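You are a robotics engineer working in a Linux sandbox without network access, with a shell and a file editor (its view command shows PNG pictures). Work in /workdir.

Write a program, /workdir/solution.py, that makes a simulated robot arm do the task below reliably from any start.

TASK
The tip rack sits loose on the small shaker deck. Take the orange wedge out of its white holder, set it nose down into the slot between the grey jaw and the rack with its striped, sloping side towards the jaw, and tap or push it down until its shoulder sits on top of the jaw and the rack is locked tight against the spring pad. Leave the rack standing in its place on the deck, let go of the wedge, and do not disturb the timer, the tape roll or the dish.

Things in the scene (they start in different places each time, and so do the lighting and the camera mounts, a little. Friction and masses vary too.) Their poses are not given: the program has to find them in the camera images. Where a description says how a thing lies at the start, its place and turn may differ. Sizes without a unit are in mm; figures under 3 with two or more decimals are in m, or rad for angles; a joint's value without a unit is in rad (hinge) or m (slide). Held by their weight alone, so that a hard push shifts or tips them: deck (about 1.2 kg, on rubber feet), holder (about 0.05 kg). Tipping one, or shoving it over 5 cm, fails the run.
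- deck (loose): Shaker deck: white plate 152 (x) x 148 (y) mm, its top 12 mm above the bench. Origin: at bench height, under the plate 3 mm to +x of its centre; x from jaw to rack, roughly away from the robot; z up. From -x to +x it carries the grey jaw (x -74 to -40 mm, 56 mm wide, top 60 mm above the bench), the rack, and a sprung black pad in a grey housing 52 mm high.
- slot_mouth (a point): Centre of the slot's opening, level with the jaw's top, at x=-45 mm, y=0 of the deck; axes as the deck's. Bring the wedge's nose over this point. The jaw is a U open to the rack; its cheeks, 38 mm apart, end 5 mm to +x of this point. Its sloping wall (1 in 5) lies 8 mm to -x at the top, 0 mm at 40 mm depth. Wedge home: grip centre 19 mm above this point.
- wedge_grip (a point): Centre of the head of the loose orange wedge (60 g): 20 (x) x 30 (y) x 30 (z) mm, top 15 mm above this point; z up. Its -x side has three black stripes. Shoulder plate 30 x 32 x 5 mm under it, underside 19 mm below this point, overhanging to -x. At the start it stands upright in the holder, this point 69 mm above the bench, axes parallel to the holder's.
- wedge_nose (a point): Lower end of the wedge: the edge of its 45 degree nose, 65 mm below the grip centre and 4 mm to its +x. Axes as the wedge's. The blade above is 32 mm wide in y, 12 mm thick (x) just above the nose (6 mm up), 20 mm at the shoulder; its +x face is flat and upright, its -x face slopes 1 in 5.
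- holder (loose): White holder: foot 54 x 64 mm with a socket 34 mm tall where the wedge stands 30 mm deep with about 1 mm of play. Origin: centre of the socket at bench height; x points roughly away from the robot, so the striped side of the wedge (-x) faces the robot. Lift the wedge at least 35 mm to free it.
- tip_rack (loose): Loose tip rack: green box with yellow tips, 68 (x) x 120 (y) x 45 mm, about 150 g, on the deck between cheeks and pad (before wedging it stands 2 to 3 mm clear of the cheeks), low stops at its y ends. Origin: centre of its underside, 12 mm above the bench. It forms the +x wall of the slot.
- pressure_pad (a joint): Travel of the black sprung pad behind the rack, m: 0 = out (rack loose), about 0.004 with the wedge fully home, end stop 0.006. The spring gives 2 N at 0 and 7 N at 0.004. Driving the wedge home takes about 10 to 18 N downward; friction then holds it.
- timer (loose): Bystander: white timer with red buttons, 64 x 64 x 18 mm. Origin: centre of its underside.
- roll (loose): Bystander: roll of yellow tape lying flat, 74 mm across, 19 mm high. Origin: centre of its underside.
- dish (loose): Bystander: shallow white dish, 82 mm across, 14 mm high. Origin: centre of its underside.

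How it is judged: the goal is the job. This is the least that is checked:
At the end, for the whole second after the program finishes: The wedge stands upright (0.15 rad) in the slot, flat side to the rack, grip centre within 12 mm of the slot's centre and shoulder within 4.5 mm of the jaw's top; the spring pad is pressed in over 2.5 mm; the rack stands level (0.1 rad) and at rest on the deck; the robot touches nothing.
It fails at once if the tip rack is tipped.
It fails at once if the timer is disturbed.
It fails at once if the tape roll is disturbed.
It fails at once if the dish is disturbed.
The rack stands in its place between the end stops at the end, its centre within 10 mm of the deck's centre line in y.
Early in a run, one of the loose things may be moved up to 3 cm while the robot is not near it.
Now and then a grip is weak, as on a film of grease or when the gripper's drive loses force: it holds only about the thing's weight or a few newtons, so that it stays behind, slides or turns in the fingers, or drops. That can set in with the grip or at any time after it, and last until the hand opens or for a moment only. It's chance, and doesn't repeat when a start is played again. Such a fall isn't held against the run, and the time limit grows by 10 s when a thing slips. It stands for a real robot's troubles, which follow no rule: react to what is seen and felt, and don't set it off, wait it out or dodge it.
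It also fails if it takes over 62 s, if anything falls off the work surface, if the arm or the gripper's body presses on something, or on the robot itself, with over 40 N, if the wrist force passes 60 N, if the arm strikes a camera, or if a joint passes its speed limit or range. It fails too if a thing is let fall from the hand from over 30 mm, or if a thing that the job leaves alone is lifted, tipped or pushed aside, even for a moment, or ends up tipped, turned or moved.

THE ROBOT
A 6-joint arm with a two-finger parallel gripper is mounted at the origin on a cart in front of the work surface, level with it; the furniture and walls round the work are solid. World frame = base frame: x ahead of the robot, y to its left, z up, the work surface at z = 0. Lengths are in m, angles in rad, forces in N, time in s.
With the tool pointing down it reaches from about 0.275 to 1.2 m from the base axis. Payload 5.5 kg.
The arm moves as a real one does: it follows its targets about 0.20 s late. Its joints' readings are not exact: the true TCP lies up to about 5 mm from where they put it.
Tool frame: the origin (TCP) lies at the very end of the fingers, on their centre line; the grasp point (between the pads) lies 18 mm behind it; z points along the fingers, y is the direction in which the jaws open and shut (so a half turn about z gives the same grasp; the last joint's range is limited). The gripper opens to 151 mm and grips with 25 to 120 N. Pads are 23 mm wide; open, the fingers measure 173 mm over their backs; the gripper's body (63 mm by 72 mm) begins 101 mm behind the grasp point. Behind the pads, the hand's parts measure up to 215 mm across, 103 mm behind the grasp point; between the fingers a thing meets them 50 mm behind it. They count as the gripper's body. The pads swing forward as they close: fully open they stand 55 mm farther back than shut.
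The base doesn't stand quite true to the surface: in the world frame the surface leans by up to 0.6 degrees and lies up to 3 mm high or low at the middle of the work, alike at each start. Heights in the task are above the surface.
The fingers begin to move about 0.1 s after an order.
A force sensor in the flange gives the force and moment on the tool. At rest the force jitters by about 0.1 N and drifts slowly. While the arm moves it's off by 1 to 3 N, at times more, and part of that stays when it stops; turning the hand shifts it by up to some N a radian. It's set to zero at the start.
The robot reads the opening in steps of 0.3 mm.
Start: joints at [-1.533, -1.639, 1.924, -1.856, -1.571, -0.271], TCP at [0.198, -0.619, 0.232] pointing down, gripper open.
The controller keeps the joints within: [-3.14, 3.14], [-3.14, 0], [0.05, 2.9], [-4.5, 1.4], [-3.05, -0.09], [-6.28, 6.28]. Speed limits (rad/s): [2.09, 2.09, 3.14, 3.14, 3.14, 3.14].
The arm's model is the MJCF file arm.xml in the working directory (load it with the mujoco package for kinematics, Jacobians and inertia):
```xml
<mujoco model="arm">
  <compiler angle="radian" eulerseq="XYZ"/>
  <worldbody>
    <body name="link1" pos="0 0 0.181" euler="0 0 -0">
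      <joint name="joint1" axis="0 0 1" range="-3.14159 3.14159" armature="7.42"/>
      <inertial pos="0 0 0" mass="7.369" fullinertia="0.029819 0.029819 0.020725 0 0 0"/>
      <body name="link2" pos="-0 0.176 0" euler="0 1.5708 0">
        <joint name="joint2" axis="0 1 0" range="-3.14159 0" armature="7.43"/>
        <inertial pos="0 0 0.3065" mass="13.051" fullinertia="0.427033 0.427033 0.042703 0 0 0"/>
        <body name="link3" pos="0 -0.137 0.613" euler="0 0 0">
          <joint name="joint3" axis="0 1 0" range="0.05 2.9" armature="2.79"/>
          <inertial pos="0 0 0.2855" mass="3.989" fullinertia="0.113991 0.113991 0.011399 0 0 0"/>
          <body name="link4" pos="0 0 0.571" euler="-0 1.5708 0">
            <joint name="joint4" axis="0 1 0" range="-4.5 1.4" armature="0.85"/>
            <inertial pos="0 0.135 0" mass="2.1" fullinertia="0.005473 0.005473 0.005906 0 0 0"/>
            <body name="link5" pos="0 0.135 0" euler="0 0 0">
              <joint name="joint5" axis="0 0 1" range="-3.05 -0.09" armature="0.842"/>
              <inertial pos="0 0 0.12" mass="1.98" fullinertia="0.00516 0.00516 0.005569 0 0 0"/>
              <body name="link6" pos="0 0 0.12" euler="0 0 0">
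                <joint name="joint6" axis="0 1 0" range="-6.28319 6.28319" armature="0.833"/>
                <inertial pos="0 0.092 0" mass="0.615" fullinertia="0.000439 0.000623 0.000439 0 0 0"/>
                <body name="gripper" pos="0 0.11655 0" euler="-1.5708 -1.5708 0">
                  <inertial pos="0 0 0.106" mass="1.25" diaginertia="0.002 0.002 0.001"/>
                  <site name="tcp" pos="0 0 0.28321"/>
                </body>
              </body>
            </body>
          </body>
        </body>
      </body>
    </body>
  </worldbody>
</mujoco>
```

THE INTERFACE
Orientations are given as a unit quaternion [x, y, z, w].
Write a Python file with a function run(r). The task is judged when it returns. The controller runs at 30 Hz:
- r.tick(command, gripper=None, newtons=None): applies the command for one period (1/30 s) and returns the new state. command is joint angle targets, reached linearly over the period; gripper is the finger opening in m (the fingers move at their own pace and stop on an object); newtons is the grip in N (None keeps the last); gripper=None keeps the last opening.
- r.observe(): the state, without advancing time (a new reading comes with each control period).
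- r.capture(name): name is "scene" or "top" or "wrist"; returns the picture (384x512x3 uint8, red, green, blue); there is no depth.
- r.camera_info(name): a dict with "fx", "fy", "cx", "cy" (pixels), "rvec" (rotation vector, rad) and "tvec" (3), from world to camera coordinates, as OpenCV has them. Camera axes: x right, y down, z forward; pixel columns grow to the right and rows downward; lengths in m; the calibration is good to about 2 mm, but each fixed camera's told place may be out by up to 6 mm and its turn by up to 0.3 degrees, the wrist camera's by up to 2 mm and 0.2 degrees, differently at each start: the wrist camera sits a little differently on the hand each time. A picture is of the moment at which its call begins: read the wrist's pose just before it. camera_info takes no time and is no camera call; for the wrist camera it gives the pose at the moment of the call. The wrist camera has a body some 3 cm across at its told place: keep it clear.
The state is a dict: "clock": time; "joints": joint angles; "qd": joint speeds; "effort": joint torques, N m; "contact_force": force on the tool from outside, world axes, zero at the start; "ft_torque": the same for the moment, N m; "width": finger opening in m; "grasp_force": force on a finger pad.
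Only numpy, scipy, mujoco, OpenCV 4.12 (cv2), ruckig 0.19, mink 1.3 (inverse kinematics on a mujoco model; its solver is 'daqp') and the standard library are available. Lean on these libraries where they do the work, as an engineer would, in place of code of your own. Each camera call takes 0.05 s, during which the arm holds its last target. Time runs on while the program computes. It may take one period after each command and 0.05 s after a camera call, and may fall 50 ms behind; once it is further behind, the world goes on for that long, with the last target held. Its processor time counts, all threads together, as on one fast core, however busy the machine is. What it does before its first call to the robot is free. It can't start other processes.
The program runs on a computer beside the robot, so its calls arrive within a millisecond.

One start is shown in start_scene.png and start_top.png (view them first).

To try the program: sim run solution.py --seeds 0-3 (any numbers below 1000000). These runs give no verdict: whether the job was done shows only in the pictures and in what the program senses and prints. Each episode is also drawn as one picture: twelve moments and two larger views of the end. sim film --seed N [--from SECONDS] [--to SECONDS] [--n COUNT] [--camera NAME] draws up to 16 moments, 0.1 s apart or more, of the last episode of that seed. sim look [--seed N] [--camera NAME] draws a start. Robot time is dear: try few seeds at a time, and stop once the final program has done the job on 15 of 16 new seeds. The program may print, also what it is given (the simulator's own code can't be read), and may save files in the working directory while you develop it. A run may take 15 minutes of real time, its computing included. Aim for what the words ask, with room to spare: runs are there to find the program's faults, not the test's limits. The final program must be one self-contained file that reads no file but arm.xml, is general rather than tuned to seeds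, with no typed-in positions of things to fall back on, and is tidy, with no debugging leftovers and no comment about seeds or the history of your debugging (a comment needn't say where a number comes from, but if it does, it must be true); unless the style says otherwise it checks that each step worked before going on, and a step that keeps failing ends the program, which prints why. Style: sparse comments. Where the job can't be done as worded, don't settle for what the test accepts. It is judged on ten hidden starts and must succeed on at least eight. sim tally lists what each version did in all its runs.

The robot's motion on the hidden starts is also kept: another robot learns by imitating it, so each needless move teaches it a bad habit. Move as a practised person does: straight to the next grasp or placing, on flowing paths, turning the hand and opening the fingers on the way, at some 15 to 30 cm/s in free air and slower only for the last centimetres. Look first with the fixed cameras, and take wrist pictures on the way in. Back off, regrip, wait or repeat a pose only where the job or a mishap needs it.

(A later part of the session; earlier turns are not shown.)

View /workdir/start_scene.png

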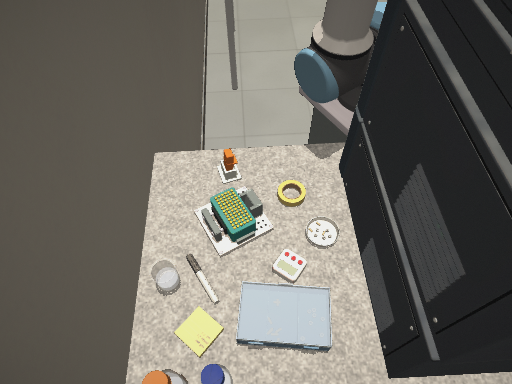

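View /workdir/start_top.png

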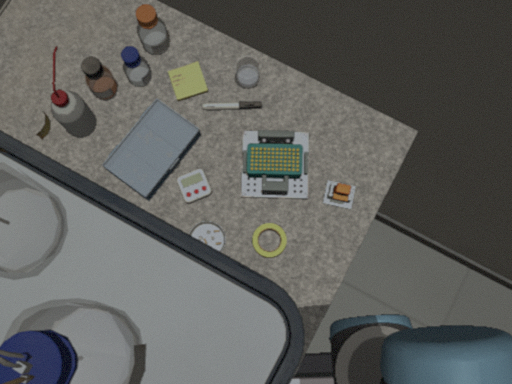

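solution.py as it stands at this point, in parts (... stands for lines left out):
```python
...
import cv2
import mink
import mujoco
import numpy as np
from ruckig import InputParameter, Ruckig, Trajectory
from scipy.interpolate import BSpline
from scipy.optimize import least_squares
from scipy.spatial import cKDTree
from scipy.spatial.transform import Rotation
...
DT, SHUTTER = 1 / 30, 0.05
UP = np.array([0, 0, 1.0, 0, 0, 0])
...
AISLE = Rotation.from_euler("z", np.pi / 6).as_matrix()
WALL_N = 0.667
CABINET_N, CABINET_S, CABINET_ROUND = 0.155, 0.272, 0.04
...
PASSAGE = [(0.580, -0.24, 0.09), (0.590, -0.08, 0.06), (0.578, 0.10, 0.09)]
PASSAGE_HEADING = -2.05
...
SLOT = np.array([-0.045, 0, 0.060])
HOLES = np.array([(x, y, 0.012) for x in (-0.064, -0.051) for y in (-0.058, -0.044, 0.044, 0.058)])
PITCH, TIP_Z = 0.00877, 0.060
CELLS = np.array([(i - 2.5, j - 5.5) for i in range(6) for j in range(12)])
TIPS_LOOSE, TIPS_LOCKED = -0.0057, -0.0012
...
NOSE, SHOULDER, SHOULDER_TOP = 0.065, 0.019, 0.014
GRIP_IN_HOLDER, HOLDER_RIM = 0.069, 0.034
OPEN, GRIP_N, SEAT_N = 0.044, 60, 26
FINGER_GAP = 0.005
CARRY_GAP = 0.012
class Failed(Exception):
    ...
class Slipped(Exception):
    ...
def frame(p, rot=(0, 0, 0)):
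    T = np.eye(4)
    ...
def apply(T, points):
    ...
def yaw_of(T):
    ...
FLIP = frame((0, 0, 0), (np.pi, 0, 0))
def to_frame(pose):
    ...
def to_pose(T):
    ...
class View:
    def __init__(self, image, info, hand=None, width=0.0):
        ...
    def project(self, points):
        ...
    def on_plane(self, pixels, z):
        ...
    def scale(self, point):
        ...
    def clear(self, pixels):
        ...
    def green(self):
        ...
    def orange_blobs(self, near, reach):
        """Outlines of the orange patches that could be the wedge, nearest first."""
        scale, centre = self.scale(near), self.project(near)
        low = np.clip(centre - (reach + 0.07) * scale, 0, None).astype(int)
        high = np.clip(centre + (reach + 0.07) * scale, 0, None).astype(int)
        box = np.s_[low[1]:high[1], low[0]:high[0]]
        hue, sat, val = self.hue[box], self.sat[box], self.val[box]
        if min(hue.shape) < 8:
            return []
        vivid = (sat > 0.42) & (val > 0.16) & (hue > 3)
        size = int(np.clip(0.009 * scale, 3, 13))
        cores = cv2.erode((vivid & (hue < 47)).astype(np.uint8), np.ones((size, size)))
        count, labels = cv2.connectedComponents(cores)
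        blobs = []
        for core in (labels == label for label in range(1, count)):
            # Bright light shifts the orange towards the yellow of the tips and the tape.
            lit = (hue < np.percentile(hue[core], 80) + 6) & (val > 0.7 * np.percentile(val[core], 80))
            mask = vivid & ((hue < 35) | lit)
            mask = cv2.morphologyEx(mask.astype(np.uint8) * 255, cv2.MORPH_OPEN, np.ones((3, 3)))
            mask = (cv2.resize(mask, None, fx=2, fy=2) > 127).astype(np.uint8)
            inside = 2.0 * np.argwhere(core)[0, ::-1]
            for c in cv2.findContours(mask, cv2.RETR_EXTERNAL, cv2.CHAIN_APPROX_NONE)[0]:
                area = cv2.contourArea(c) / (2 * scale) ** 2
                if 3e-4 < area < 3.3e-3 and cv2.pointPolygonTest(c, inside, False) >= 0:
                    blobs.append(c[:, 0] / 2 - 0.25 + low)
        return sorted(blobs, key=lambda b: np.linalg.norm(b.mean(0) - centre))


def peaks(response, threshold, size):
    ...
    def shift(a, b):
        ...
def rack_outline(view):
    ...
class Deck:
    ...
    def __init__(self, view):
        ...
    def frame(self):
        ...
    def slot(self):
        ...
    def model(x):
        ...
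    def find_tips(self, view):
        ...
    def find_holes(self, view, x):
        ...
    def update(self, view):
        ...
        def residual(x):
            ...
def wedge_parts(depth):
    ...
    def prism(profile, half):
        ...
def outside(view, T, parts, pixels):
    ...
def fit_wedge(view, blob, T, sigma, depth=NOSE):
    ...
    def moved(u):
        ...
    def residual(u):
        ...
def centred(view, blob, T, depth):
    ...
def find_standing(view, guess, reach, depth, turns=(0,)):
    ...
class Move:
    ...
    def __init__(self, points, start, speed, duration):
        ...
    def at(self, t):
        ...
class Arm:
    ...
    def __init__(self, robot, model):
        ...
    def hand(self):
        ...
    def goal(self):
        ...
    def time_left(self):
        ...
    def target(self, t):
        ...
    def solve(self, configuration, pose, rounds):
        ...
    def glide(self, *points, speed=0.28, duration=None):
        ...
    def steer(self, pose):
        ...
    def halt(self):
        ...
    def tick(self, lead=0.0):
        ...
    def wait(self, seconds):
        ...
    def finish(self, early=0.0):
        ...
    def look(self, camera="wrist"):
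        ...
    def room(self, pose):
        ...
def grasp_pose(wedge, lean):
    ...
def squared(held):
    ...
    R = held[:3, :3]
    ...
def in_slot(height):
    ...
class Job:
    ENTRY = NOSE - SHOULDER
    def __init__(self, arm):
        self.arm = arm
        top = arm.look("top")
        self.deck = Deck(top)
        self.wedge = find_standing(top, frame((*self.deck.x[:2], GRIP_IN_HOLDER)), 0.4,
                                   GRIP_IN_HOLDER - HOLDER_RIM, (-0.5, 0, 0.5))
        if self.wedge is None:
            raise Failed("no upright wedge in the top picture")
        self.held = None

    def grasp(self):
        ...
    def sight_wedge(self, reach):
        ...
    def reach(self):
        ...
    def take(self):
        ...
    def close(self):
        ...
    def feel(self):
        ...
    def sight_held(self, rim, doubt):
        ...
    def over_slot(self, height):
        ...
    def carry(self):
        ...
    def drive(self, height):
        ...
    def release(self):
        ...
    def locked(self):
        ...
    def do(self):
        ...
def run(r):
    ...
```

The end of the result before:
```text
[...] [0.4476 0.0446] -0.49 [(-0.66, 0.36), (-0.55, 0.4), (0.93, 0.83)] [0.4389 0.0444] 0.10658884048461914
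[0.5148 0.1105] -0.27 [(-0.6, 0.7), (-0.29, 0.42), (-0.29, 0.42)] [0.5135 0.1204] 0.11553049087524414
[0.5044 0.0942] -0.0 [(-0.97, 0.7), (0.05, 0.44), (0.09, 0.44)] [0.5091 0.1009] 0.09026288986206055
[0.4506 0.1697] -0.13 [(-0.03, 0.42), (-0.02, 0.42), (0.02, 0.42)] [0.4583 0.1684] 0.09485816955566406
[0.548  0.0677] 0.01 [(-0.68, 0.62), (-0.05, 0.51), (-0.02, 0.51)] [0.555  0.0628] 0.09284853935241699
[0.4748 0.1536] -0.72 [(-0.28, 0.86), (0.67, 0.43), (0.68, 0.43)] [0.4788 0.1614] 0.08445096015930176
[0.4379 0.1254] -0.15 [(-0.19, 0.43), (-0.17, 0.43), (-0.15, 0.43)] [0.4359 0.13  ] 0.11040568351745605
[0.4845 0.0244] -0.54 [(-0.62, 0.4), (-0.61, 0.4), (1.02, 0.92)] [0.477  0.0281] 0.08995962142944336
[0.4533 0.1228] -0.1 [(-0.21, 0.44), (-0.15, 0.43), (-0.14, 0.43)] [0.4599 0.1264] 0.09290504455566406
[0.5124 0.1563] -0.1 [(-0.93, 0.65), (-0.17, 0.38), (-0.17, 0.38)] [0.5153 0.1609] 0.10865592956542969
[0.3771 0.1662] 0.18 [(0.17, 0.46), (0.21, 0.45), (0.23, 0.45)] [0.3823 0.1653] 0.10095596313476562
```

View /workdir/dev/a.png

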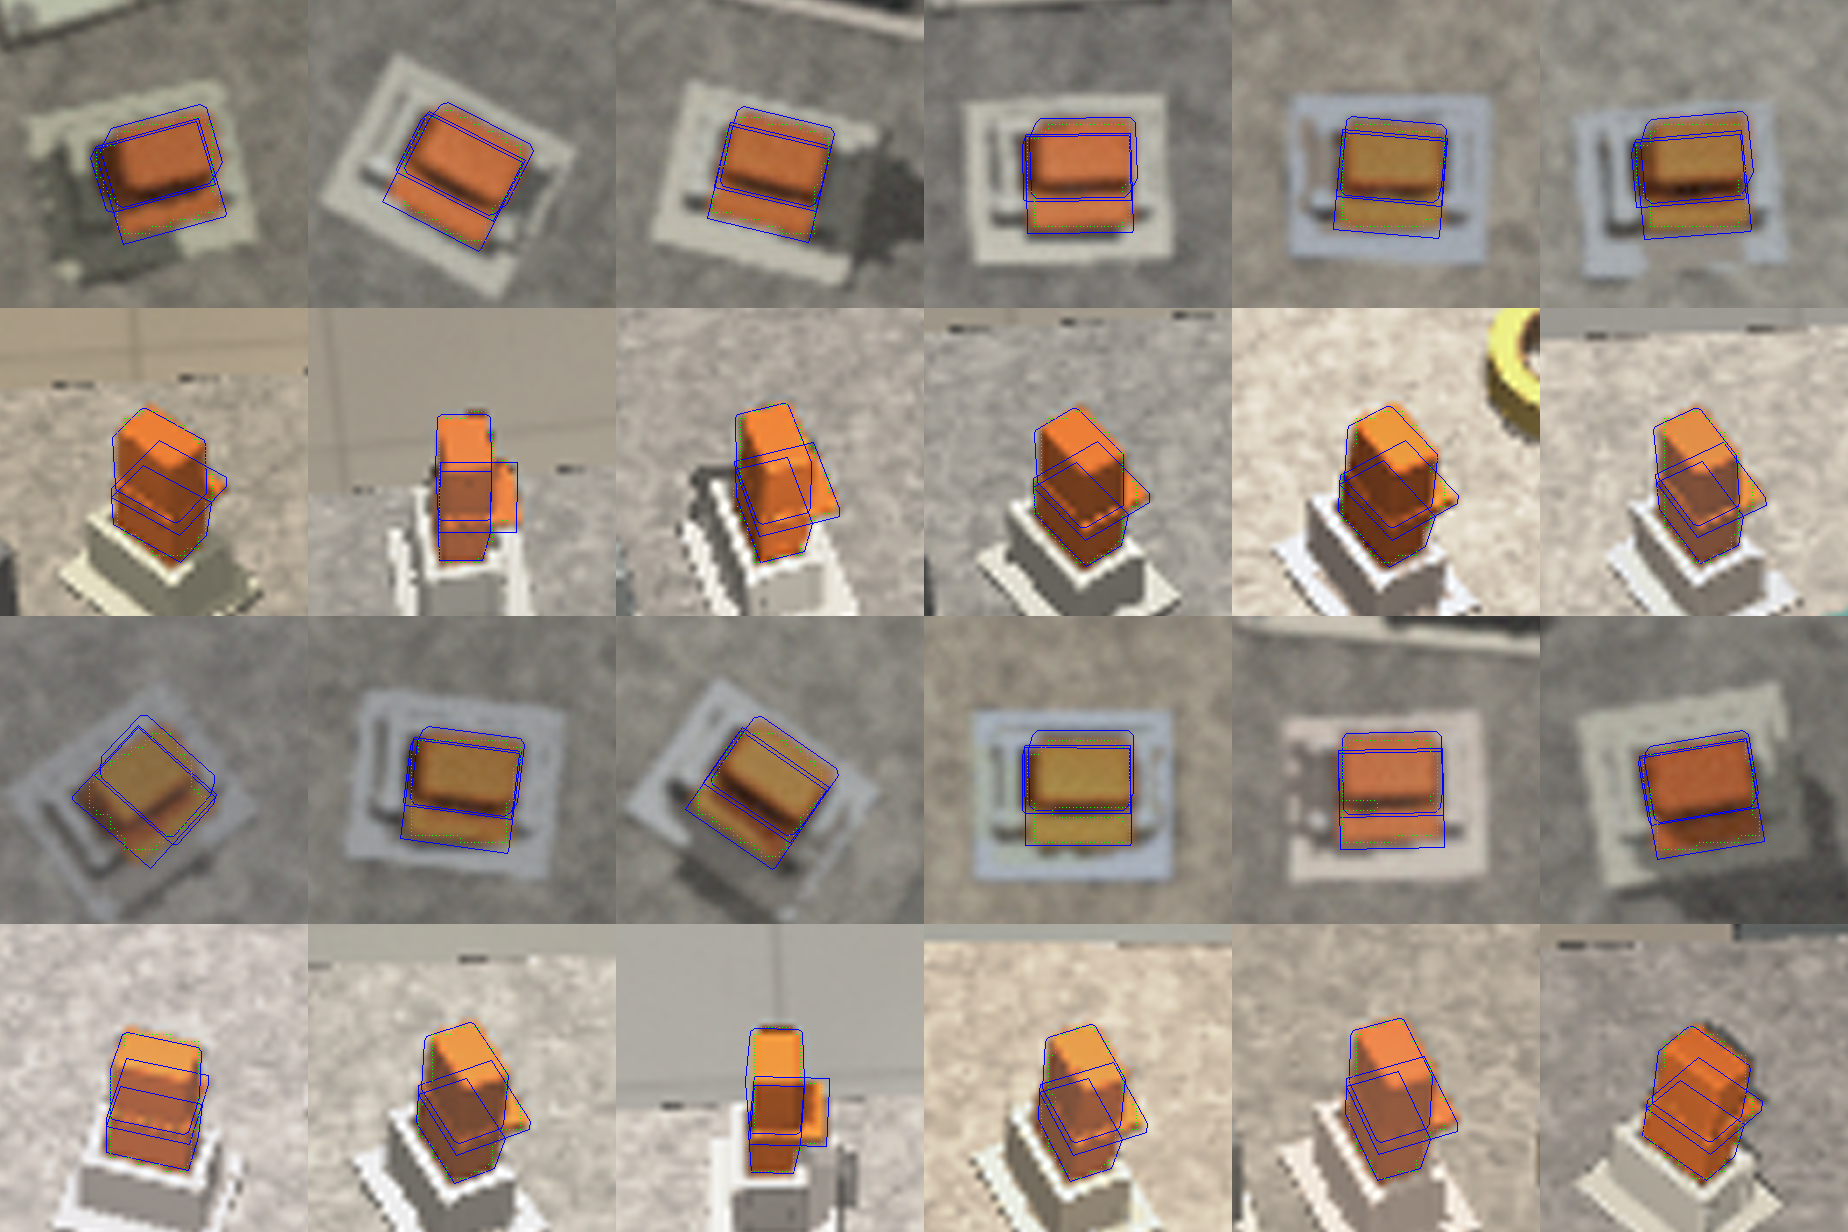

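```bash
cd /workdir; python - <<'E'
s=open('solution.py').read()
a=s.index('        top = arm.look("top")');b=s.index('        self.held = None')
s=s[:a]+'''        top, scene = arm.look("top"), arm.look("scene")
        self.deck = Deck(top)
        for view in (scene, top):
            self.wedge = find_standing(view, frame((*self.deck.x[:2], GRIP_IN_HOLDER)), 0.32,
                                       GRIP_IN_HOLDER - HOLDER_RIM, (-0.5, 0.5))
            if self.wedge is not None:
                break
        else:
            raise Failed("the fixed cameras do not show an upright wedge")
'''+s[b:]
s=s.replace("sat > 0.42","sat > 0.39")
open('solution.py','w').write(s)
E
cat > dev/wrap.txt <<'E'

_run=run
class _R:
    def __init__(s,r): s.r=r;s.log=[];s.pics=[];s.i=None
    def observe(s): return s.r.observe()
    def camera_info(s,n): s.i=s.r.camera_info(n);return s.i
    def capture(s,n):
        st=s.r.observe();im=s.r.capture(n);s.pics.append((n,st,s.i,im));return im
    def tick(s,q,g=None,n=None):
        st=s.r.tick(q,g,n);s.log.append((np.array(q),g,st));return st
def run(r):
    import pickle
    np.set_printoptions(suppress=True,linewidth=200)
    R=_R(r)
    try:_run(R)
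    finally:
        tag='%06d'%(abs(R.pics[0][2]['tvec'][0])*1e6);print('log',tag)
        pickle.dump((R.log,R.pics),open('data/r_%s.pkl'%tag,'wb'))
E
cat > dev/go.sh <<'E'
cat solution.py dev/wrap.txt > dev/logged.py; sim run dev/logged.py --seeds $1
E
bash dev/go.sh 1
```

```text
seed 1: stopped at 62.00 s: out of time (62.0 s)
  peaks (forces smoothed over 0.04 s; joint_speed as a share of its limit): {'wrist_N': 8.47, 'joint_speed': 0.34}
  printed:
    deck [ 0.6501  0.0582  0.0034  0.2729 -0.0058 -0.0005  0.0013] wedge [0.508  0.0659 0.0724] 0.2622771767407769
      held t=4.97 err 0.56 [ 0.4 -0.8 -8.4] -0.0 60.12406768142682
      held t=5.12 err 0.57 [ 0.4 -0.8 -8.4] -0.013 59.788458454186184
      held t=5.27 err 0.61 [ 0.3 -0.9 -8.2] -0.018 59.90119001789935
      held t=5.42 err 0.54 [ 0.2 -1.  -8.2] -0.01 59.909909284378955
      held t=5.57 err 0.36 [ 0.1 -0.8 -8.3] 0.015 59.90899872402224
      held t=5.72 err 0.42 [-0.  -0.6 -8. ] 0.015 59.91021978778008
      held t=5.87 err 0.29 [-0.1 -0.9 -7.9] 0.012 59.90787852948415
      held t=6.02 err 0.36 [-0.2 -0.9 -7.8] 0.001 59.902487133513205
      held t=6.17 err 0.32 [-0.2 -0.8 -7.5] -0.008 59.900875714374706
      held t=6.32 err 0.33 [-0.3 -1.  -7.4] -0.011 59.90793622633646
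      held t=6.47 err 0.35 [-0.3 -0.8 -7.4] -0.006 59.9109056564339
      held t=6.62 err 0.36 [-0.4 -0.7 -7.3] -0.001 59.89822934203403
      held t=6.77 err 0.33 [-0.4 -0.8 -7.1] -0.0 59.901382776351966
      held t=6.92 err 0.34 [-0.5 -0.8 -7.1] 0.001 59.904896317420935
      held t=7.07 err 0.38 [-0.5 -0.7 -7. ] 0.002 59.905622416044935
      held t=7.22 err 0.37 [-0.6 -0.7 -6.9] 0.001 59.906424393702764
      held t=7.37 err 0.34 [-0.6 -0.7 -6.7] 0.0 59.9066217877953
      held t=7.52 err 0.34 [-0.7 -0.7 -6.5] -0.003 59.9072271147088
      held t=7.67 err 0.31 [-0.8 -0.8 -6.5] -0.001 59.907881307954085
      held t=7.82 err 0.31 [-0.8 -0.7 -6.4] -0.002 59.90792408807465
      held t=7.97 err 0.35 [-0.8 -0.7 -6.3] -0.002 59.90884354678201
      held t=8.12 err 0.34 [-0.9 -0.8 -6.3] -0.001 59.90326066579655
      held t=8.27 err 0.33 [-0.9 -0.7 -6.2] 0.001 59.90264803434911
      held t=8.42 err 0.38 [-1.  -0.7 -6.3] 0.001 59.904197023424786
      held t=8.57 err 0.33 [-1.  -0.8 -6. ] -0.004 59.90677027943093
      held t=8.72 err 0.31 [-1.1 -0.7 -5.9] -0.0 59.90809649738367
      held t=8.87 err 0.33 [-1.1 -0.7 -5.9] 0.001 59.90126812184826
      held t=9.02 err 0.32 [-1.1 -0.7 -5.8] 0.0 59.904983289270604
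      held t=9.17 err 0.37 [-1.2 -0.7 -5.8] -0.001 59.90624690346522
      held t=9.32 err 0.35 [-1.2 -0.7 -5.7] -0.001 59.907375943585066
      held t=9.47 err 0.34 [-1.2 -0.7 -5.7] -0.001 59.90903046857056
      held t=9.62 err 0.35 [-1.3 -0.6 -5.6] -0.001 59.90836487566412
      held t=9.77 err 0.33 [-1.3 -0.7 -5.5] -0.002 59.90660623352596
      held t=9.92 err 0.30 [-1.3 -0.7 -5.4] -0.002 59.90487815641245
      held t=10.07 err 0.30 [-1.3 -0.7 -5.4] -0.001 59.90231267593117
      held t=10.22 err 0.35 [-1.4 -0.6 -5.4] -0.001 59.90372671980367
      held t=10.37 err 0.28 [-1.4 -0.7 -5.2] -0.002 59.904592837738164
      held t=10.52 err 0.34 [-1.4 -0.6 -5.3] 0.002 59.90449452161556
      held t=10.67 err 0.33 [-1.4 -0.7 -5.2] 0.002 59.904259009781526
      held t=10.82 err 0.37 [-1.5 -0.6 -5.2] -0.002 59.90646439235206
      held t=10.97 err 0.29 [-1.5 -0.7 -5.1] -0.004 59.907150947219634
      held t=11.12 err 0.32 [-1.5 -0.7 -5.1] -0.001 59.90827573396018
      held t=11.27 err 0.31 [-1.5 -0.7 -5. ] 0.001 59.9037296984352
      held t=11.42 err 0.27 [-1.5 -0.7 -5. ] 0.0 59.90620663114896
      held t=11.57 err 0.29 [-1.6 -0.7 -4.9] 0.001 59.907855363017006
      held t=11.72 err 0.32 [-1.6 -0.6 -4.9] 0.001 59.90851532744273
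      held t=11.87 err 0.29 [-1.6 -0.7 -4.9] -0.001 59.90926207987286
      held t=12.02 err 0.32 [-1.6 -0.7 -4.8] -0.002 59.91004912808421
      held t=12.17 err 0.30 [-1.7 -0.7 -4.7] -0.0 59.9104362887374
      held t=12.32 err 0.28 [-1.7 -0.6 -4.7] 0.0 59.91048646365016
      held t=12.47 err 0.30 [-1.7 -0.7 -4.7] 0.0 59.91059014659186
      held t=12.62 err 0.34 [-1.7 -0.6 -4.7] 0.001 59.91057373732474
      held t=12.77 err 0.31 [-1.7 -0.7 -4.6] -0.002 59.9110850242505
      held t=12.92 err 0.28 [-1.7 -0.7 -4.6] -0.002 59.91125381831807
      held t=13.07 err 0.31 [-1.8 -0.7 -4.6] -0.002 59.90669496879491
      held t=13.22 err 0.32 [-1.8 -0.6 -4.5] 0.001 59.905775456281845
      held t=13.37 err 0.31 [-1.8 -0.7 -4.4] 0.002 59.90432145747036
      held t=13.52 err 0.27 [-1.8 -0.7 -4.4] 0.0 59.905916871593945
      held t=13.67 err 0.30 [-1.8 -0.7 -4.4] -0.001 59.907508267970115
      held t=13.82 err 0.27 [-1.8 -0.7 -4.3] -0.001 59.908275085945206
      held t=13.97 err 0.28 [-1.9 -0.7 -4.3] 0.0 59.908940856639674
      held t=14.12 err 0.33 [-1.9 -0.6 -4.4] -0.001 59.909488914308895
      held t=14.27 err 0.30 [-1.9 -0.7 -4.3] -0.001 59.910292524582474
      held t=14.42 err 0.28 [-1.9 -0.7 -4.2] 0.0 59.909411177723086
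      held t=14.57 err 0.30 [-1.9 -0.7 -4.3] 0.001 59.90776825523426
      held t=14.72 err 0.27 [-1.9 -0.8 -4.2] -0.001 59.909001330652245
      held t=14.87 err 0.33 [-1.9 -0.6 -4.2] -0.001 59.90976015837077
      held t=15.02 err 0.33 [-1.9 -0.6 -4.3] 0.0 59.90969922662771
      held t=15.17 err 0.27 [-1.9 -0.7 -4.2] -0.0 59.908445846922405
      held t=15.32 err 0.33 [-1.9 -0.6 -4.2] 0.0 59.909080359393556
      held t=15.47 err 0.31 [-1.9 -0.6 -4.2] -0.001 59.90860967471235
      held t=15.62 err 0.29 [-2.  -0.7 -4.2] -0.003 59.909555080594146
      held t=15.77 err 0.33 [-2.  -0.6 -4.2] 0.0 59.906545103367534
      held t=15.92 err 0.27 [-2.  -0.7 -4.1] 0.002 59.90297938522417
      held t=16.07 err 0.27 [-2.  -0.7 -4.1] 0.002 59.90676392260866
      held t=16.22 err 0.29 [-2.  -0.7 -4.1] 0.0 59.907361756177124
      held t=16.37 err 0.27 [-2.  -0.7 -4. ] -0.001 59.90860134786999
      held t=16.52 err 0.31 [-2.  -0.6 -4.1] 0.0 59.90929370278536
      held t=16.67 err 0.32 [-2.  -0.6 -4.1] 0.001 59.91035327439022
      held t=16.82 err 0.29 [-2.  -0.7 -4. ] -0.001 59.91065325670206
      held t=16.97 err 0.28 [-2.  -0.7 -4. ] -0.003 59.90987381501327
      held t=17.12 err 0.28 [-2.  -0.7 -4. ] 0.001 59.91023234284512
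      held t=17.27 err 0.32 [-2.  -0.6 -4.1] 0.001 59.91016247831794
      held t=17.42 err 0.27 [-2.  -0.7 -4. ] -0.001 59.91105278131727
      held t=17.57 err 0.30 [-2.  -0.7 -4. ] -0.001 59.91135619502529
      held t=17.72 err 0.30 [-2.  -0.7 -4. ] -0.001 59.91206801571025
      held t=17.87 err 0.29 [-2.1 -0.7 -3.9] -0.003 59.91256851486469
      held t=18.02 err 0.32 [-2.1 -0.7 -4. ] -0.0 59.91237577736683
      held t=18.17 err 0.27 [-2.1 -0.7 -3.9] -0.001 59.90512248921732
      held t=18.32 err 0.30 [-2.1 -0.7 -3.9] 0.0 59.9072915655961
      held t=18.47 err 0.28 [-2.1 -0.7 -3.8] 0.0 59.905544719131285
      held t=18.62 err 0.32 [-2.1 -0.6 -3.9] 0.0 59.907636777825246
      held t=18.77 err 0.33 [-2.1 -0.6 -3.9] 0.003 59.90791288972105
      held t=18.92 err 0.29 [-2.1 -0.7 -3.9] 0.002 59.907934006114374
      held t=19.07 err 0.26 [-2.1 -0.7 -3.9] -0.001 59.90773948451533
      held t=19.22 err 0.28 [-2.1 -0.7 -3.8] 0.0 59.90892523454022
      held t=19.37 err 0.29 [-2.1 -0.7 -3.9] -0.0 59.9092063311582
      held t=19.52 err 0.32 [-2.1 -0.6 -3.8] -0.002 59.91026949061052
      held t=19.67 err 0.27 [-2.1 -0.7 -3.9] 0.002 59.91133390391042
      held t=19.82 err 0.32 [-2.1 -0.6 -3.9] 0.001 59.91240548510177
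      held t=19.97 err 0.31 [-2.1 -0.7 -3.9] 0.0 59.91303186363439
      held t=20.12 err 0.29 [-2.1 -0.6 -3.9] 0.0 59.912860349650146
      held t=20.27 err 0.33 [-2.1 -0.7 -3.9] -0.001 59.91288686680491
      held t=20.42 err 0.30 [-2.1 -0.7 -3.9] 0.0 59.91247640293295
      held t=20.57 err 0.29 [-2.1 -0.7 -3.9] 0.0 59.91204637626652
      held t=20.72 err 0.32 [-2.1 -0.7 -3.9] -0.001 59.911895277837175
      held t=20.87 err 0.28 [-2.1 -0.7 -3.8] 0.0 59.91197312667282
      held t=21.02 err 0.32 [-2.1 -0.6 -3.9] 0.002 59.91234479106424
      held t=21.17 err 0.34 [-2.1 -0.7 -3.9] -0.001 59.91253871583467
      held t=21.32 err 0.32 [-2.1 -0.6 -3.9] -0.002 59.91243895192383
      held t=21.47 err 0.33 [-2.1 -0.6 -3.9] -0.001 59.91334042533708
      held t=21.62 err 0.27 [-2.1 -0.7 -3.8] 0.001 59.91432747307044
      held t=21.77 err 0.30 [-2.1 -0.7 -3.9] 0.0 59.91480775104719
      held t=21.92 err 0.32 [-2.1 -0.7 -3.9] 0.001 59.9147555106174
      held t=22.07 err 0.30 [-2.1 -0.7 -3.8] 0.001 59.91399821434243
      held t=22.22 err 0.33 [-2.1 -0.6 -3.9] 0.0 59.91364405868808
      held t=22.37 err 0.31 [-2.1 -0.6 -3.9] 0.001 59.9133330427685
      held t=22.52 err 0.33 [-2.1 -0.6 -3.9] -0.0 59.91343030662392
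      held t=22.67 err 0.30 [-2.1 -0.7 -3.9] -0.003 59.9134412697822
      held t=22.82 err 0.26 [-2.1 -0.7 -3.8] 0.001 59.91369816376391
      held t=22.97 err 0.28 [-2.1 -0.7 -3.8] 0.001 59.91440627556585
      held t=23.12 err 0.29 [-2.1 -0.7 -3.8] -0.001 59.9145839431003
      held t=23.27 err 0.31 [-2.1 -0.7 -3.7] 0.001 59.91468694173818
      held t=23.42 err 0.33 [-2.1 -0.6 -3.9] -0.001 59.91497767410692
      held t=23.57 err 0.30 [-2.1 -0.7 -3.7] -0.0 59.914210640690726
      held t=23.72 err 0.31 [-2.1 -0.6 -3.8] 0.002 59.914661213006184
      held t=23.87 err 0.31 [-2.1 -0.6 -3.8] -0.001 59.91471283303326
      held t=24.02 err 0.33 [-2.1 -0.7 -3.9] 0.0 59.914277950592805
      held t=24.17 err 0.29 [-2.1 -0.7 -3.7] 0.001 59.914507839512225
      held t=24.32 err 0.29 [-2.1 -0.7 -3.8] 0.001 59.91465325876561
      held t=24.47 err 0.29 [-2.1 -0.7 -3.7] -0.0 59.914713028447295
      held t=24.62 err 0.33 [-2.1 -0.6 -3.8] 0.0 59.91410966817057
      held t=24.77 err 0.32 [-2.1 -0.6 -3.8] 0.001 59.91428869732772
      held t=24.92 err 0.30 [-2.1 -0.6 -3.8] -0.001 59.914421664379915
      held t=25.07 err 0.31 [-2.1 -0.7 -3.9] 0.0 59.91381146461208
      held t=25.22 err 0.31 [-2.1 -0.7 -3.9] -0.001 59.91398613779893
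      held t=25.37 err 0.29 [-2.1 -0.7 -3.8] -0.001 59.91437310221954
      held t=25.52 err 0.30 [-2.1 -0.7 -3.9] -0.001 59.91402743220533
      held t=25.67 err 0.32 [-2.1 -0.6 -3.9] 0.0 59.91452540789396
      held t=25.82 err 0.29 [-2.1 -0.7 -3.8] 0.0 59.914946915414475
      held t=25.97 err 0.29 [-2.1 -0.6 -3.8] -0.002 59.91523863936891
      held t=26.12 err 0.33 [-2.1 -0.6 -3.8] 0.001 59.91512107373637
      held t=26.27 err 0.33 [-2.1 -0.6 -3.9] 0.001 59.91555104637882
      held t=26.42 err 0.26 [-2.1 -0.7 -3.8] 0.0 59.91489796799215
      held t=26.57 err 0.29 [-2.1 -0.7 -3.9] 0.0 59.915042672710115
      held t=26.72 err 0.33 [-2.1 -0.6 -3.8] -0.002 59.914593846679054
      held t=26.87 err 0.34 [-2.1 -0.6 -3.8] -0.0 59.91509261062674
      held t=27.02 err 0.27 [-2.1 -0.7 -3.8] -0.0 59.91590565457955
      held t=27.17 err 0.27 [-2.1 -0.7 -3.8] -0.001 59.91605595127112
      held t=27.32 err 0.27 [-2.1 -0.7 -3.7] 0.0 59.91565229529442
      held t=27.47 err 0.29 [-2.2 -0.7 -3.8] 0.0 59.91602085390696
      held t=27.62 err 0.30 [-2.2 -0.7 -3.8] -0.001 59.915701092377276
      held t=27.77 err 0.27 [-2.2 -0.7 -3.8] -0.0 59.91611086217745
      held t=27.92 err 0.31 [-2.2 -0.6 -3.8] 0.001 59.916570537752705
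      held t=28.07 err 0.29 [-2.2 -0.7 -3.7] -0.0 59.91713385370531
      held t=28.22 err 0.34 [-2.2 -0.6 -3.8] 0.0 59.91676436811758
      held t=28.37 err 0.29 [-2.2 -0.6 -3.7] -0.001 59.91679914663109
      held t=28.52 err 0.26 [-2.2 -0.7 -3.7] -0.0 59.91631285551193
      held t=28.67 err 0.28 [-2.2 -0.7 -3.7] -0.0 59.91649919444171
      held t=28.82 err 0.33 [-2.2 -0.6 -3.7] 0.002 59.91674413837245
      held t=28.97 err 0.30 [-2.2 -0.7 -3.8] 0.002 59.91650936077349
      held t=29.12 err 0.30 [-2.2 -0.6 -3.8] 0.001 59.91609349608552
      held t=29.27 err 0.29 [-2.2 -0.6 -3.8] -0.001 59.91540973813244
      held t=29.42 err 0.31 [-2.2 -0.6 -3.8] 0.001 59.91556279233919
      held t=29.57 err 0.31 [-2.2 -0.6 -3.8] 0.001 59.91603019901959
      held t=29.72 err 0.32 [-2.2 -0.6 -3.7] -0.001 59.91578897886939
      held t=29.87 err 0.29 [-2.2 -0.7 -3.8] -0.0 59.91611703979288
      held t=30.02 err 0.28 [-2.2 -0.7 -3.7] 0.0 59.91603498581753
      held t=30.17 err 0.31 [-2.2 -0.6 -3.8] 0.0 59.91615490504046
      held t=30.32 err 0.32 [-2.2 -0.6 -3.7] 0.001 59.915756366935966
      held t=30.47 err 0.29 [-2.2 -0.7 -3.7] -0.002 59.915320633426745
      held t=30.62 err 0.31 [-2.2 -0.7 -3.8] -0.001 59.915071765772154
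      held t=30.77 err 0.28 [-2.2 -0.7 -3.7] 0.002 59.915421085515845
      held t=30.92 err 0.28 [-2.2 -0.7 -3.7] -0.002 59.915706640531425
      held t=31.07 err 0.30 [-2.2 -0.7 -3.7] -0.0 59.91560701020717
      held t=31.22 err 0.31 [-2.2 -0.6 -3.7] 0.0 59.915912124797615
      held t=31.37 err 0.31 [-2.2 -0.6 -3.8] 0.001 59.91588257084004
      held t=31.52 err 0.28 [-2.2 -0.7 -3.7] 0.002 59.91672318399651
      held t=31.67 err 0.30 [-2.2 -0.7 -3.7] -0.002 59.917001280973636
      held t=31.82 err 0.32 [-2.2 -0.6 -3.8] -0.002 59.916887127146765
      held t=31.97 err 0.30 [-2.2 -0.7 -3.7] -0.0 59.91682130137633
      held t=32.12 err 0.33 [-2.2 -0.6 -3.8] 0.001 59.916624979741755
      held t=32.27 err 0.33 [-2.2 -0.6 -3.8] 0.0 59.9164497122365
      held t=32.42 err 0.33 [-2.2 -0.6 -3.8] 0.001 59.9162280956989
      held t=32.57 err 0.29 [-2.2 -0.7 -3.7] -0.003 59.91633426412591
      held t=32.72 err 0.27 [-2.2 -0.7 -3.7] -0.001 59.91644339814229
      held t=32.87 err 0.31 [-2.2 -0.7 -3.7] -0.001 59.91700155545914
      held t=33.02 err 0.32 [-2.2 -0.7 -3.7] 0.001 59.91600818353618
      held t=33.17 err 0.32 [-2.2 -0.6 -3.8] 0.001 59.91260034214065
      held t=33.32 err 0.33 [-2.1 -0.6 -3.8] -0.0 59.91231408012027
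      held t=33.47 err 0.29 [-2.2 -0.7 -3.8] 0.001 59.911460502080445
      held t=33.62 err 0.30 [-2.2 -0.7 -3.8] 0.001 59.91067614098938
      held t=33.77 err 0.34 [-2.2 -0.6 -3.8] 0.002 59.90976195278563
      held t=33.92 err 0.30 [-2.2 -0.7 -3.6] 0.0 59.90927324079166
      held t=34.07 err 0.28 [-2.2 -0.7 -3.8] 0.0 59.90982329587496
      held t=34.22 err 0.32 [-2.2 -0.7 -3.8] -0.001 59.911455430974456
      held t=34.37 err 0.30 [-2.2 -0.7 -3.8] -0.001 59.91290036145074
      held t=34.52 err 0.29 [-2.2 -0.7 -3.7] 0.002 59.9145372372368
      held t=34.67 err 0.27 [-2.2 -0.7 -3.7] 0.002 59.91549965036029
      held t=34.82 err 0.29 [-2.2 -0.6 -3.7] 0.001 59.91568190038379
      held t=34.97 err 0.33 [-2.2 -0.6 -3.7] 0.0 59.915529998797865
      held t=35.12 err 0.27 [-2.2 -0.7 -3.7] -0.002 59.915263017555844
      held t=35.27 err 0.33 [-2.2 -0.6 -3.8] -0.0 59.91480653425242
      held t=35.42 err 0.33 [-2.2 -0.6 -3.8] 0.001 59.91511959964555
      held t=35.57 err 0.29 [-2.2 -0.7 -3.7] -0.0 59.915172200508096
      held t=35.72 err 0.33 [-2.2 -0.6 -3.8] -0.001 59.91553361802289
      held t=35.87 err 0.30 [-2.2 -0.7 -3.7] -0.001 59.915809073718265
      held t=36.02 err 0.30 [-2.2 -0.6 -3.8] 0.0 59.915861598346964
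      held t=36.17 err 0.28 [-2.2 -0.7 -3.7] -0.001 59.91641174734468
      held t=36.32 err 0.28 [-2.2 -0.7 -3.7] -0.001 59.91621881323226
      held t=36.47 err 0.31 [-2.2 -0.7 -3.8] -0.0 59.91537912421336
      held t=36.62 err 0.30 [-2.2 -0.7 -3.6] 0.001 59.914508052388555
      held t=36.77 err 0.28 [-2.2 -0.7 -3.6] 0.001 59.91360125291976
      held t=36.92 err 0.28 [-2.2 -0.7 -3.7] 0.001 59.91334270389416
      held t=37.07 err 0.33 [-2.2 -0.6 -3.7] -0.0 59.913632214720565
      held t=37.22 err 0.30 [-2.2 -0.6 -3.7] -0.001 59.91401127592326
      held t=37.37 err 0.33 [-2.2 -0.6 -3.7] 0.001 59.914349883092655
      held t=37.52 err 0.28 [-2.2 -0.7 -3.7] 0.001 59.914708705982775
      held t=37.67 err 0.31 [-2.2 -0.7 -3.8] 0.0 59.914999105531024
      held t=37.82 err 0.30 [-2.2 -0.7 -3.7] 0.0 59.9159181320465
      held t=37.97 err 0.30 [-2.2 -0.7 -3.7] 0.001 59.915528757719585
      held t=38.12 err 0.29 [-2.2 -0.7 -3.8] 0.0 59.915864737904485
      held t=38.27 err 0.31 [-2.2 -0.6 -3.7] -0.003 59.91540596158302
      held t=38.42 err 0.28 [-2.2 -0.7 -3.7] -0.002 59.915343359352846
      held t=38.57 err 0.25 [-2.2 -0.8 -3.8] -0.002 59.916359283943166
      held t=38.72 err 0.30 [-2.2 -0.7 -3.7] -0.001 59.91631393184434
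      held t=38.87 err 0.26 [-2.2 -0.7 -3.7] 0.002 59.914373865649395
      held t=39.02 err 0.32 [-2.2 -0.6 -3.8] 0.001 59.91379207256614
      held t=39.17 err 0.31 [-2.2 -0.7 -3.8] 0.0 59.91388801550784
      held t=39.32 err 0.32 [-2.2 -0.7 -3.8] -0.002 59.913219416357606
      held t=39.47 err 0.33 [-2.2 -0.6 -3.8] 0.0 59.91359296356677
      held t=39.62 err 0.30 [-2.2 -0.6 -3.8] 0.001 59.913338634414686
      held t=39.77 err 0.29 [-2.2 -0.7 -3.7] 0.003 59.91310598546988
      held t=39.92 err 0.27 [-2.2 -0.7 -3.7] -0.0 59.91276827062393
      held t=40.07 err 0.29 [-2.2 -0.7 -3.7] 0.0 59.91220147066997
      held t=40.22 err 0.34 [-2.2 -0.6 -3.7] 0.003 59.912279909731296
      held t=40.37 err 0.28 [-2.2 -0.7 -3.7] -0.002 59.91284227104188
      held t=40.52 err 0.33 [-2.2 -0.6 -3.8] -0.003 59.913129037449835
      held t=40.67 err 0.28 [-2.2 -0.7 -3.6] 0.0 59.91463184382155
      held t=40.82 err 0.26 [-2.2 -0.7 -3.7] 0.002 59.91597558437206
      held t=40.97 err 0.33 [-2.2 -0.7 -3.7] 0.001 59.91532999851188
      held t=41.12 err 0.32 [-2.2 -0.7 -3.7] 0.0 59.91446431828081
      held t=41.27 err 0.30 [-2.2 -0.7 -3.7] -0.002 59.913170345662365
      held t=41.42 err 0.27 [-2.2 -0.7 -3.7] -0.001 59.91382409732978
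      held t=41.57 err 0.27 [-2.2 -0.7 -3.7] 0.0 59.91500775668101
      held t=41.72 err 0.30 [-2.2 -0.7 -3.6] -0.0 59.91617332858368
      held t=41.87 err 0.29 [-2.2 -0.7 -3.6] -0.001 59.91656242782483
      held t=42.02 err 0.31 [-2.2 -0.7 -3.8] 0.001 59.91647752056451
      held t=42.17 err 0.27 [-2.2 -0.7 -3.6] 0.003 59.916214928362024
      held t=42.32 err 0.33 [-2.2 -0.7 -3.8] -0.002 59.91491149952708
      held t=42.47 err 0.29 [-2.2 -0.6 -3.7] 0.001 59.914319537001575
      held t=42.62 err 0.28 [-2.2 -0.6 -3.7] -0.0 59.91470756307535
      held t=42.77 err 0.31 [-2.2 -0.7 -3.8] -0.002 59.915211258594354
      held t=42.92 err 0.32 [-2.2 -0.6 -3.7] -0.002 59.91529378448831
      held t=43.07 err 0.29 [-2.2 -0.7 -3.8] 0.001 59.91613627751576
      held t=43.22 err 0.29 [-2.2 -0.7 -3.7] -0.001 59.91663506230907
      held t=43.37 err 0.24 [-2.2 -0.7 -3.7] -0.0 59.91604251310491
      held t=43.52 err 0.27 [-2.2 -0.7 -3.6] 0.001 59.9156913996012
      held t=43.67 err 0.27 [-2.2 -0.7 -3.7] 0.0 59.915025142745435
      held t=43.82 err 0.29 [-2.2 -0.7 -3.6] 0.001 59.914121214460465
      held t=43.97 err 0.32 [-2.2 -0.6 -3.7] 0.001 59.91403837713733
      held t=44.12 err 0.28 [-2.2 -0.7 -3.6] -0.001 59.913898495560716
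      held t=44.27 err 0.29 [-2.2 -0.7 -3.7] 0.001 59.91467257075783
      held t=44.42 err 0.30 [-2.2 -0.7 -3.7] -0.001 59.915203691471106
      held t=44.57 err 0.29 [-2.2 -0.7 -3.6] 0.0 59.915121938283846
      held t=44.72 err 0.29 [-2.2 -0.7 -3.7] -0.001 59.915539623962104
      held t=44.87 err 0.28 [-2.2 -0.7 -3.7] 0.001 59.91625333990669
      held t=45.02 err 0.30 [-2.2 -0.7 -3.7] 0.001 59.91692612946281
      held t=45.17 err 0.31 [-2.2 -0.7 -3.6] 0.002 59.916723025144165
      held t=45.32 err 0.26 [-2.2 -0.7 -3.7] 0.002 59.91651139616806
      held t=45.47 err 0.32 [-2.2 -0.6 -3.7] 0.001 59.91603388443764
      held t=45.62 err 0.30 [-2.2 -0.7 -3.7] -0.001 59.91582875525637
      held t=45.77 err 0.27 [-2.2 -0.7 -3.7] -0.001 59.91608390644615
      held t=45.92 err 0.29 [-2.2 -0.7 -3.6] 0.001 59.915918504812
      held t=46.07 err 0.29 [-2.2 -0.7 -3.7] 0.0 59.915762059536064
      held t=46.22 err 0.29 [-2.2 -0.6 -3.7] -0.001 59.91508606886782
      held t=46.37 err 0.30 [-2.2 -0.6 -3.6] -0.002 59.91472056817656
      held t=46.52 err 0.34 [-2.2 -0.6 -3.8] -0.0 59.91554390773672
      held t=46.67 err 0.28 [-2.2 -0.7 -3.7] 0.002 59.91641911856277
      held t=46.82 err 0.32 [-2.2 -0.6 -3.8] -0.001 59.91631191909619
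      held t=46.97 err 0.32 [-2.2 -0.6 -3.8] 0.0 59.915943193445855
      held t=47.12 err 0.30 [-2.2 -0.7 -3.7] 0.0 59.91622763523992
      held t=47.27 err 0.30 [-2.2 -0.7 -3.6] -0.002 59.9157661029858
      held t=47.42 err 0.27 [-2.2 -0.7 -3.7] 0.0 59.91571504933745
      held t=47.57 err 0.31 [-2.2 -0.7 -3.6] 0.002 59.91629891066623
      held t=47.72 err 0.30 [-2.2 -0.6 -3.7] -0.0 59.915769499293674
      held t=47.87 err 0.29 [-2.2 -0.7 -3.6] -0.002 59.91554468017057
      held t=48.02 err 0.27 [-2.2 -0.7 -3.6] 0.001 59.91585693329398
      held t=48.17 err 0.32 [-2.2 -0.6 -3.7] 0.002 59.91649722098373
      held t=48.32 err 0.28 [-2.2 -0.7 -3.7] -0.001 59.9170770526689
      held t=48.47 err 0.29 [-2.2 -0.7 -3.6] -0.001 59.91667501468328
      held t=48.62 err 0.30 [-2.2 -0.7 -3.7] 0.0 59.9165585998162
      held t=48.77 err 0.28 [-2.2 -0.7 -3.7] 0.0 59.91670708244783
      held t=48.92 err 0.27 [-2.2 -0.7 -3.7] -0.001 59.91694556800212
      held t=49.07 err 0.33 [-2.2 -0.6 -3.7] 0.0 59.916884006361215
      held t=49.22 err 0.30 [-2.2 -0.7 -3.7] 0.003 59.917260760848876
      held t=49.37 err 0.29 [-2.2 -0.7 -3.7] 0.002 59.91715309955907
      held t=49.52 err 0.35 [-2.2 -0.6 -3.7] -0.001 59.917036303086206
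      held t=49.67 err 0.34 [-2.2 -0.6 -3.7] -0.002 59.91726300873779
      held t=49.82 err 0.26 [-2.2 -0.7 -3.7] 0.001 59.91694424659727
      held t=49.97 err 0.32 [-2.2 -0.6 -3.7] 0.003 59.91726064161412
      held t=50.12 err 0.26 [-2.2 -0.7 -3.7] -0.0 59.91712361337704
      held t=50.27 err 0.34 [-2.2 -0.6 -3.7] -0.001 59.91593232845844
      held t=50.42 err 0.29 [-2.2 -0.7 -3.8] -0.003 59.915804133306665
      held t=50.57 err 0.35 [-2.2 -0.6 -3.7] -0.001 59.91577193593912
      held t=50.72 err 0.27 [-2.2 -0.7 -3.7] 0.001 59.91614345844937
      held t=50.87 err 0.32 [-2.2 -0.6 -3.7] -0.001 59.91590038707727
      held t=51.02 err 0.34 [-2.2 -0.6 -3.6] 0.0 59.91598654884001
      held t=51.17 err 0.28 [-2.2 -0.7 -3.6] 0.002 59.91579452413134
      held t=51.32 err 0.28 [-2.2 -0.6 -3.6] -0.0 59.915824705149134
      held t=51.47 err 0.28 [-2.2 -0.7 -3.7] -0.001 59.91597720192658
      held t=51.62 err 0.28 [-2.2 -0.7 -3.6] 0.001 59.91591463849545
      held t=51.77 err 0.33 [-2.2 -0.7 -3.7] 0.0 59.91574637260783
      held t=51.92 err 0.29 [-2.2 -0.7 -3.7] 0.001 59.91566637994765
      held t=52.07 err 0.28 [-2.2 -0.7 -3.6] 0.001 59.915996880463354
      held t=52.22 err 0.33 [-2.2 -0.6 -3.8] -0.002 59.916533296236594
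      held t=52.37 err 0.31 [-2.2 -0.6 -3.7] 0.001 59.91715059262788
      held t=52.52 err 0.30 [-2.2 -0.7 -3.7] -0.001 59.91766241608275
      held t=52.67 err 0.28 [-2.2 -0.6 -3.6] -0.0 59.91711309801758
      held t=52.82 err 0.32 [-2.2 -0.6 -3.7] 0.002 59.91671696687263
      held t=52.97 err 0.32 [-2.2 -0.7 -3.7] -0.001 59.91697783030759
      held t=53.12 err 0.30 [-2.2 -0.7 -3.6] -0.0 59.916890436907124
      held t=53.27 err 0.34 [-2.2 -0.6 -3.7] 0.0 59.91777334762446
      held t=53.42 err 0.30 [-2.2 -0.7 -3.6] 0.0 59.91778865611195
      held t=53.57 err 0.32 [-2.2 -0.7 -3.6] -0.001 59.91773976898912
      held t=53.72 err 0.32 [-2.2 -0.6 -3.7] -0.001 59.91739746019448
      held t=53.87 err 0.27 [-2.2 -0.7 -3.7] 0.002 59.917649681428884
      held t=54.02 err 0.30 [-2.2 -0.7 -3.8] 0.001 59.91746576397418
      held t=54.17 err 0.31 [-2.2 -0.6 -3.7] 0.001 59.917594452872436
      held t=54.32 err 0.27 [-2.2 -0.7 -3.7] 0.0 59.91710993308516
      held t=54.47 err 0.32 [-2.2 -0.7 -3.8] -0.001 59.91632825884153
      held t=54.62 err 0.27 [-2.2 -0.7 -3.7] -0.0 59.91610294002385
      held t=54.77 err 0.31 [-2.2 -0.7 -3.7] -0.002 59.91576080383311
      held t=54.92 err 0.28 [-2.2 -0.7 -3.7] 0.0 59.91608917716803
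      held t=55.07 err 0.27 [-2.2 -0.7 -3.7] -0.001 59.91609879392854
      held t=55.22 err 0.34 [-2.2 -0.6 -3.7] -0.001 59.91643979528817
      held t=55.37 err 0.28 [-2.2 -0.7 -3.7] 0.001 59.91651316624484
      held t=55.52 err 0.27 [-2.2 -0.7 -3.7] 0.001 59.91703297881031
      held t=55.67 err 0.30 [-2.2 -0.6 -3.7] 0.001 59.91740391278654
      held t=55.82 err 0.33 [-2.2 -0.6 -3.7] -0.0 59.91770248125249
      held t=55.97 err 0.31 [-2.2 -0.6 -3.7] 0.0 59.91806378176989
      held t=56.12 err 0.32 [-2.2 -0.7 -3.8] -0.0 59.91750342420346
      held t=56.27 err 0.27 [-2.2 -0.7 -3.7] -0.001 59.917468681160244
      held t=56.42 err 0.30 [-2.2 -0.7 -3.8] 0.0 59.91743419563136
      held t=56.57 err 0.30 [-2.2 -0.7 -3.7] -0.001 59.91710764448726
      held t=56.72 err 0.28 [-2.2 -0.7 -3.8] -0.002 59.916961938524764
      held t=56.87 err 0.29 [-2.2 -0.7 -3.8] -0.001 59.91662295957212
      held t=57.02 err 0.30 [-2.2 -0.7 -3.7] -0.0 59.91729812067206
      held t=57.17 err 0.29 [-2.2 -0.7 -3.7] -0.001 59.917778989583894
      held t=57.32 err 0.30 [-2.2 -0.6 -3.7] 0.001 59.917883628204436
      held t=57.47 err 0.32 [-2.2 -0.6 -3.8] -0.0 59.918089041857456
      held t=57.62 err 0.28 [-2.2 -0.7 -3.8] -0.001 59.91768274869173
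      held t=57.77 err 0.32 [-2.2 -0.6 -3.6] 0.001 59.917271031245036
      held t=57.92 err 0.32 [-2.2 -0.7 -3.8] 0.0 59.91638705963851
      held t=58.07 err 0.27 [-2.2 -0.7 -3.6] 0.0 59.91608972226459
      held t=58.22 err 0.29 [-2.2 -0.7 -3.8] -0.0 59.91588160997708
      held t=58.37 err 0.29 [-2.2 -0.7 -3.7] 0.001 59.915155774651794
      held t=58.52 err 0.30 [-2.2 -0.6 -3.6] 0.002 59.914951673890755
      held t=58.67 err 0.32 [-2.2 -0.7 -3.8] 0.003 59.91557924367953
      held t=58.82 err 0.28 [-2.2 -0.7 -3.6] 0.001 59.915647199686646
      held t=58.97 err 0.28 [-2.2 -0.7 -3.7] -0.001 59.915632570700836
      held t=59.12 err 0.29 [-2.2 -0.7 -3.7] 0.001 59.91593193162771
      held t=59.27 err 0.26 [-2.2 -0.7 -3.7] 0.001 59.9167235976347
      held t=59.42 err 0.29 [-2.2 -0.7 -3.7] -0.0 59.916673228945
      held t=59.57 err 0.32 [-2.2 -0.7 -3.8] -0.001 59.91639172299983
      held t=59.72 err 0.27 [-2.2 -0.7 -3.7] 0.001 59.91621456907524
      held t=59.87 err 0.31 [-2.2 -0.6 -3.7] -0.001 59.91620158471051
      held t=60.02 err 0.29 [-2.2 -0.7 -3.8] -0.001 59.9162552143207
      held t=60.17 err 0.29 [-2.2 -0.7 -3.7] -0.0 59.915971642967634
      held t=60.32 err 0.30 [-2.2 -0.7 -3.7] 0.0 59.91564168924015
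      held t=60.47 err 0.30 [-2.2 -0.6 -3.8] -0.001 59.91549140930147
      held t=60.62 err 0.32 [-2.2 -0.7 -3.7] -0.001 59.916214251752535
      held t=60.77 err 0.29 [-2.2 -0.7 -3.8] 0.002 59.91665856950931
      held t=60.92 err 0.30 [-2.2 -0.7 -3.7] 0.002 59.9167914080499
      held t=61.07 err 0.32 [-2.2 -0.6 -3.8] -0.0 59.91644964680745
      held t=61.22 err 0.28 [-2.2 -0.7 -3.7] -0.002 59.915769420003926
      held t=61.37 err 0.34 [-2.2 -0.6 -3.8]Traceback (most recent call last):
      File "/workdir/dev/logged.py", line 651, in run
        try:_run(R)
            ~~~~^^^
      File "/workdir/dev/logged.py", line 634, in run
        Job(arm).do()
        ~~~~~~~~~~~^^
      File "/workdir/dev/logged.py", line 624, in do
        self.carry()
        ~~~~~~~~~~^^
      File "/workdir/dev/logged.py", line 566, in carry
        view = self.sight_held(rim, (0.002, 0.0003, 0.01, 0.1, 0, 0))
      File "/workdir/dev/logged.py", line 542, in sight_held
        view = self.arm.look()
      File "/workdir/dev/logged.py", line 424, in look
        self.tick(SHUTTER / 2)
        ~~~~~~~~~^^^^^^^^^^^^^
      File "/workdir/dev/logged.py", line 411, in tick
        self.state = self.robot.tick(joints, self.width, GRIP_N)
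                     ~~~~~~~~~~~~~~~^^^^^^^^^^^^^^^^^^^^^^^^^^^^
      File "/workdir/dev/logged.py", line 646, in tick
        st=s.r.tick(q,g,n);s.log.append((np.array(q),g,st));return st
    Over: ended
    
    During handling of the above exception, another exception occurred:
    
    Traceback (most recent call last):
      File "/workdir/dev/logged.py", line 654, in run
        pickle.dump((R.log,R.pics),open('data/r_%s.pkl'%tag,'wb'))
        ~~~~~~~~~~~^^^^^^^^^^^^^^^^^^^^^^^^^^^^^^^^^^^^^^^^^^^^^^^
    OSError: [Errno 27] File too large
     0.0 59.915363754607824
      held t=61.52 err 0.29 [-2.2 -0.7 -3.7] 0.002 59.91568621913757
      held t=61.67 err 0.31 [-2.2 -0.7 -3.8] -0.001 59.91634150481332
      held t=61.82 err 0.29 [-2.2 -0.7 -3.6] -0.0 59.91682927220609
    log 203464
seed 1 drawn, picture: /workdir/pics/film_15_1.png
1 run
```

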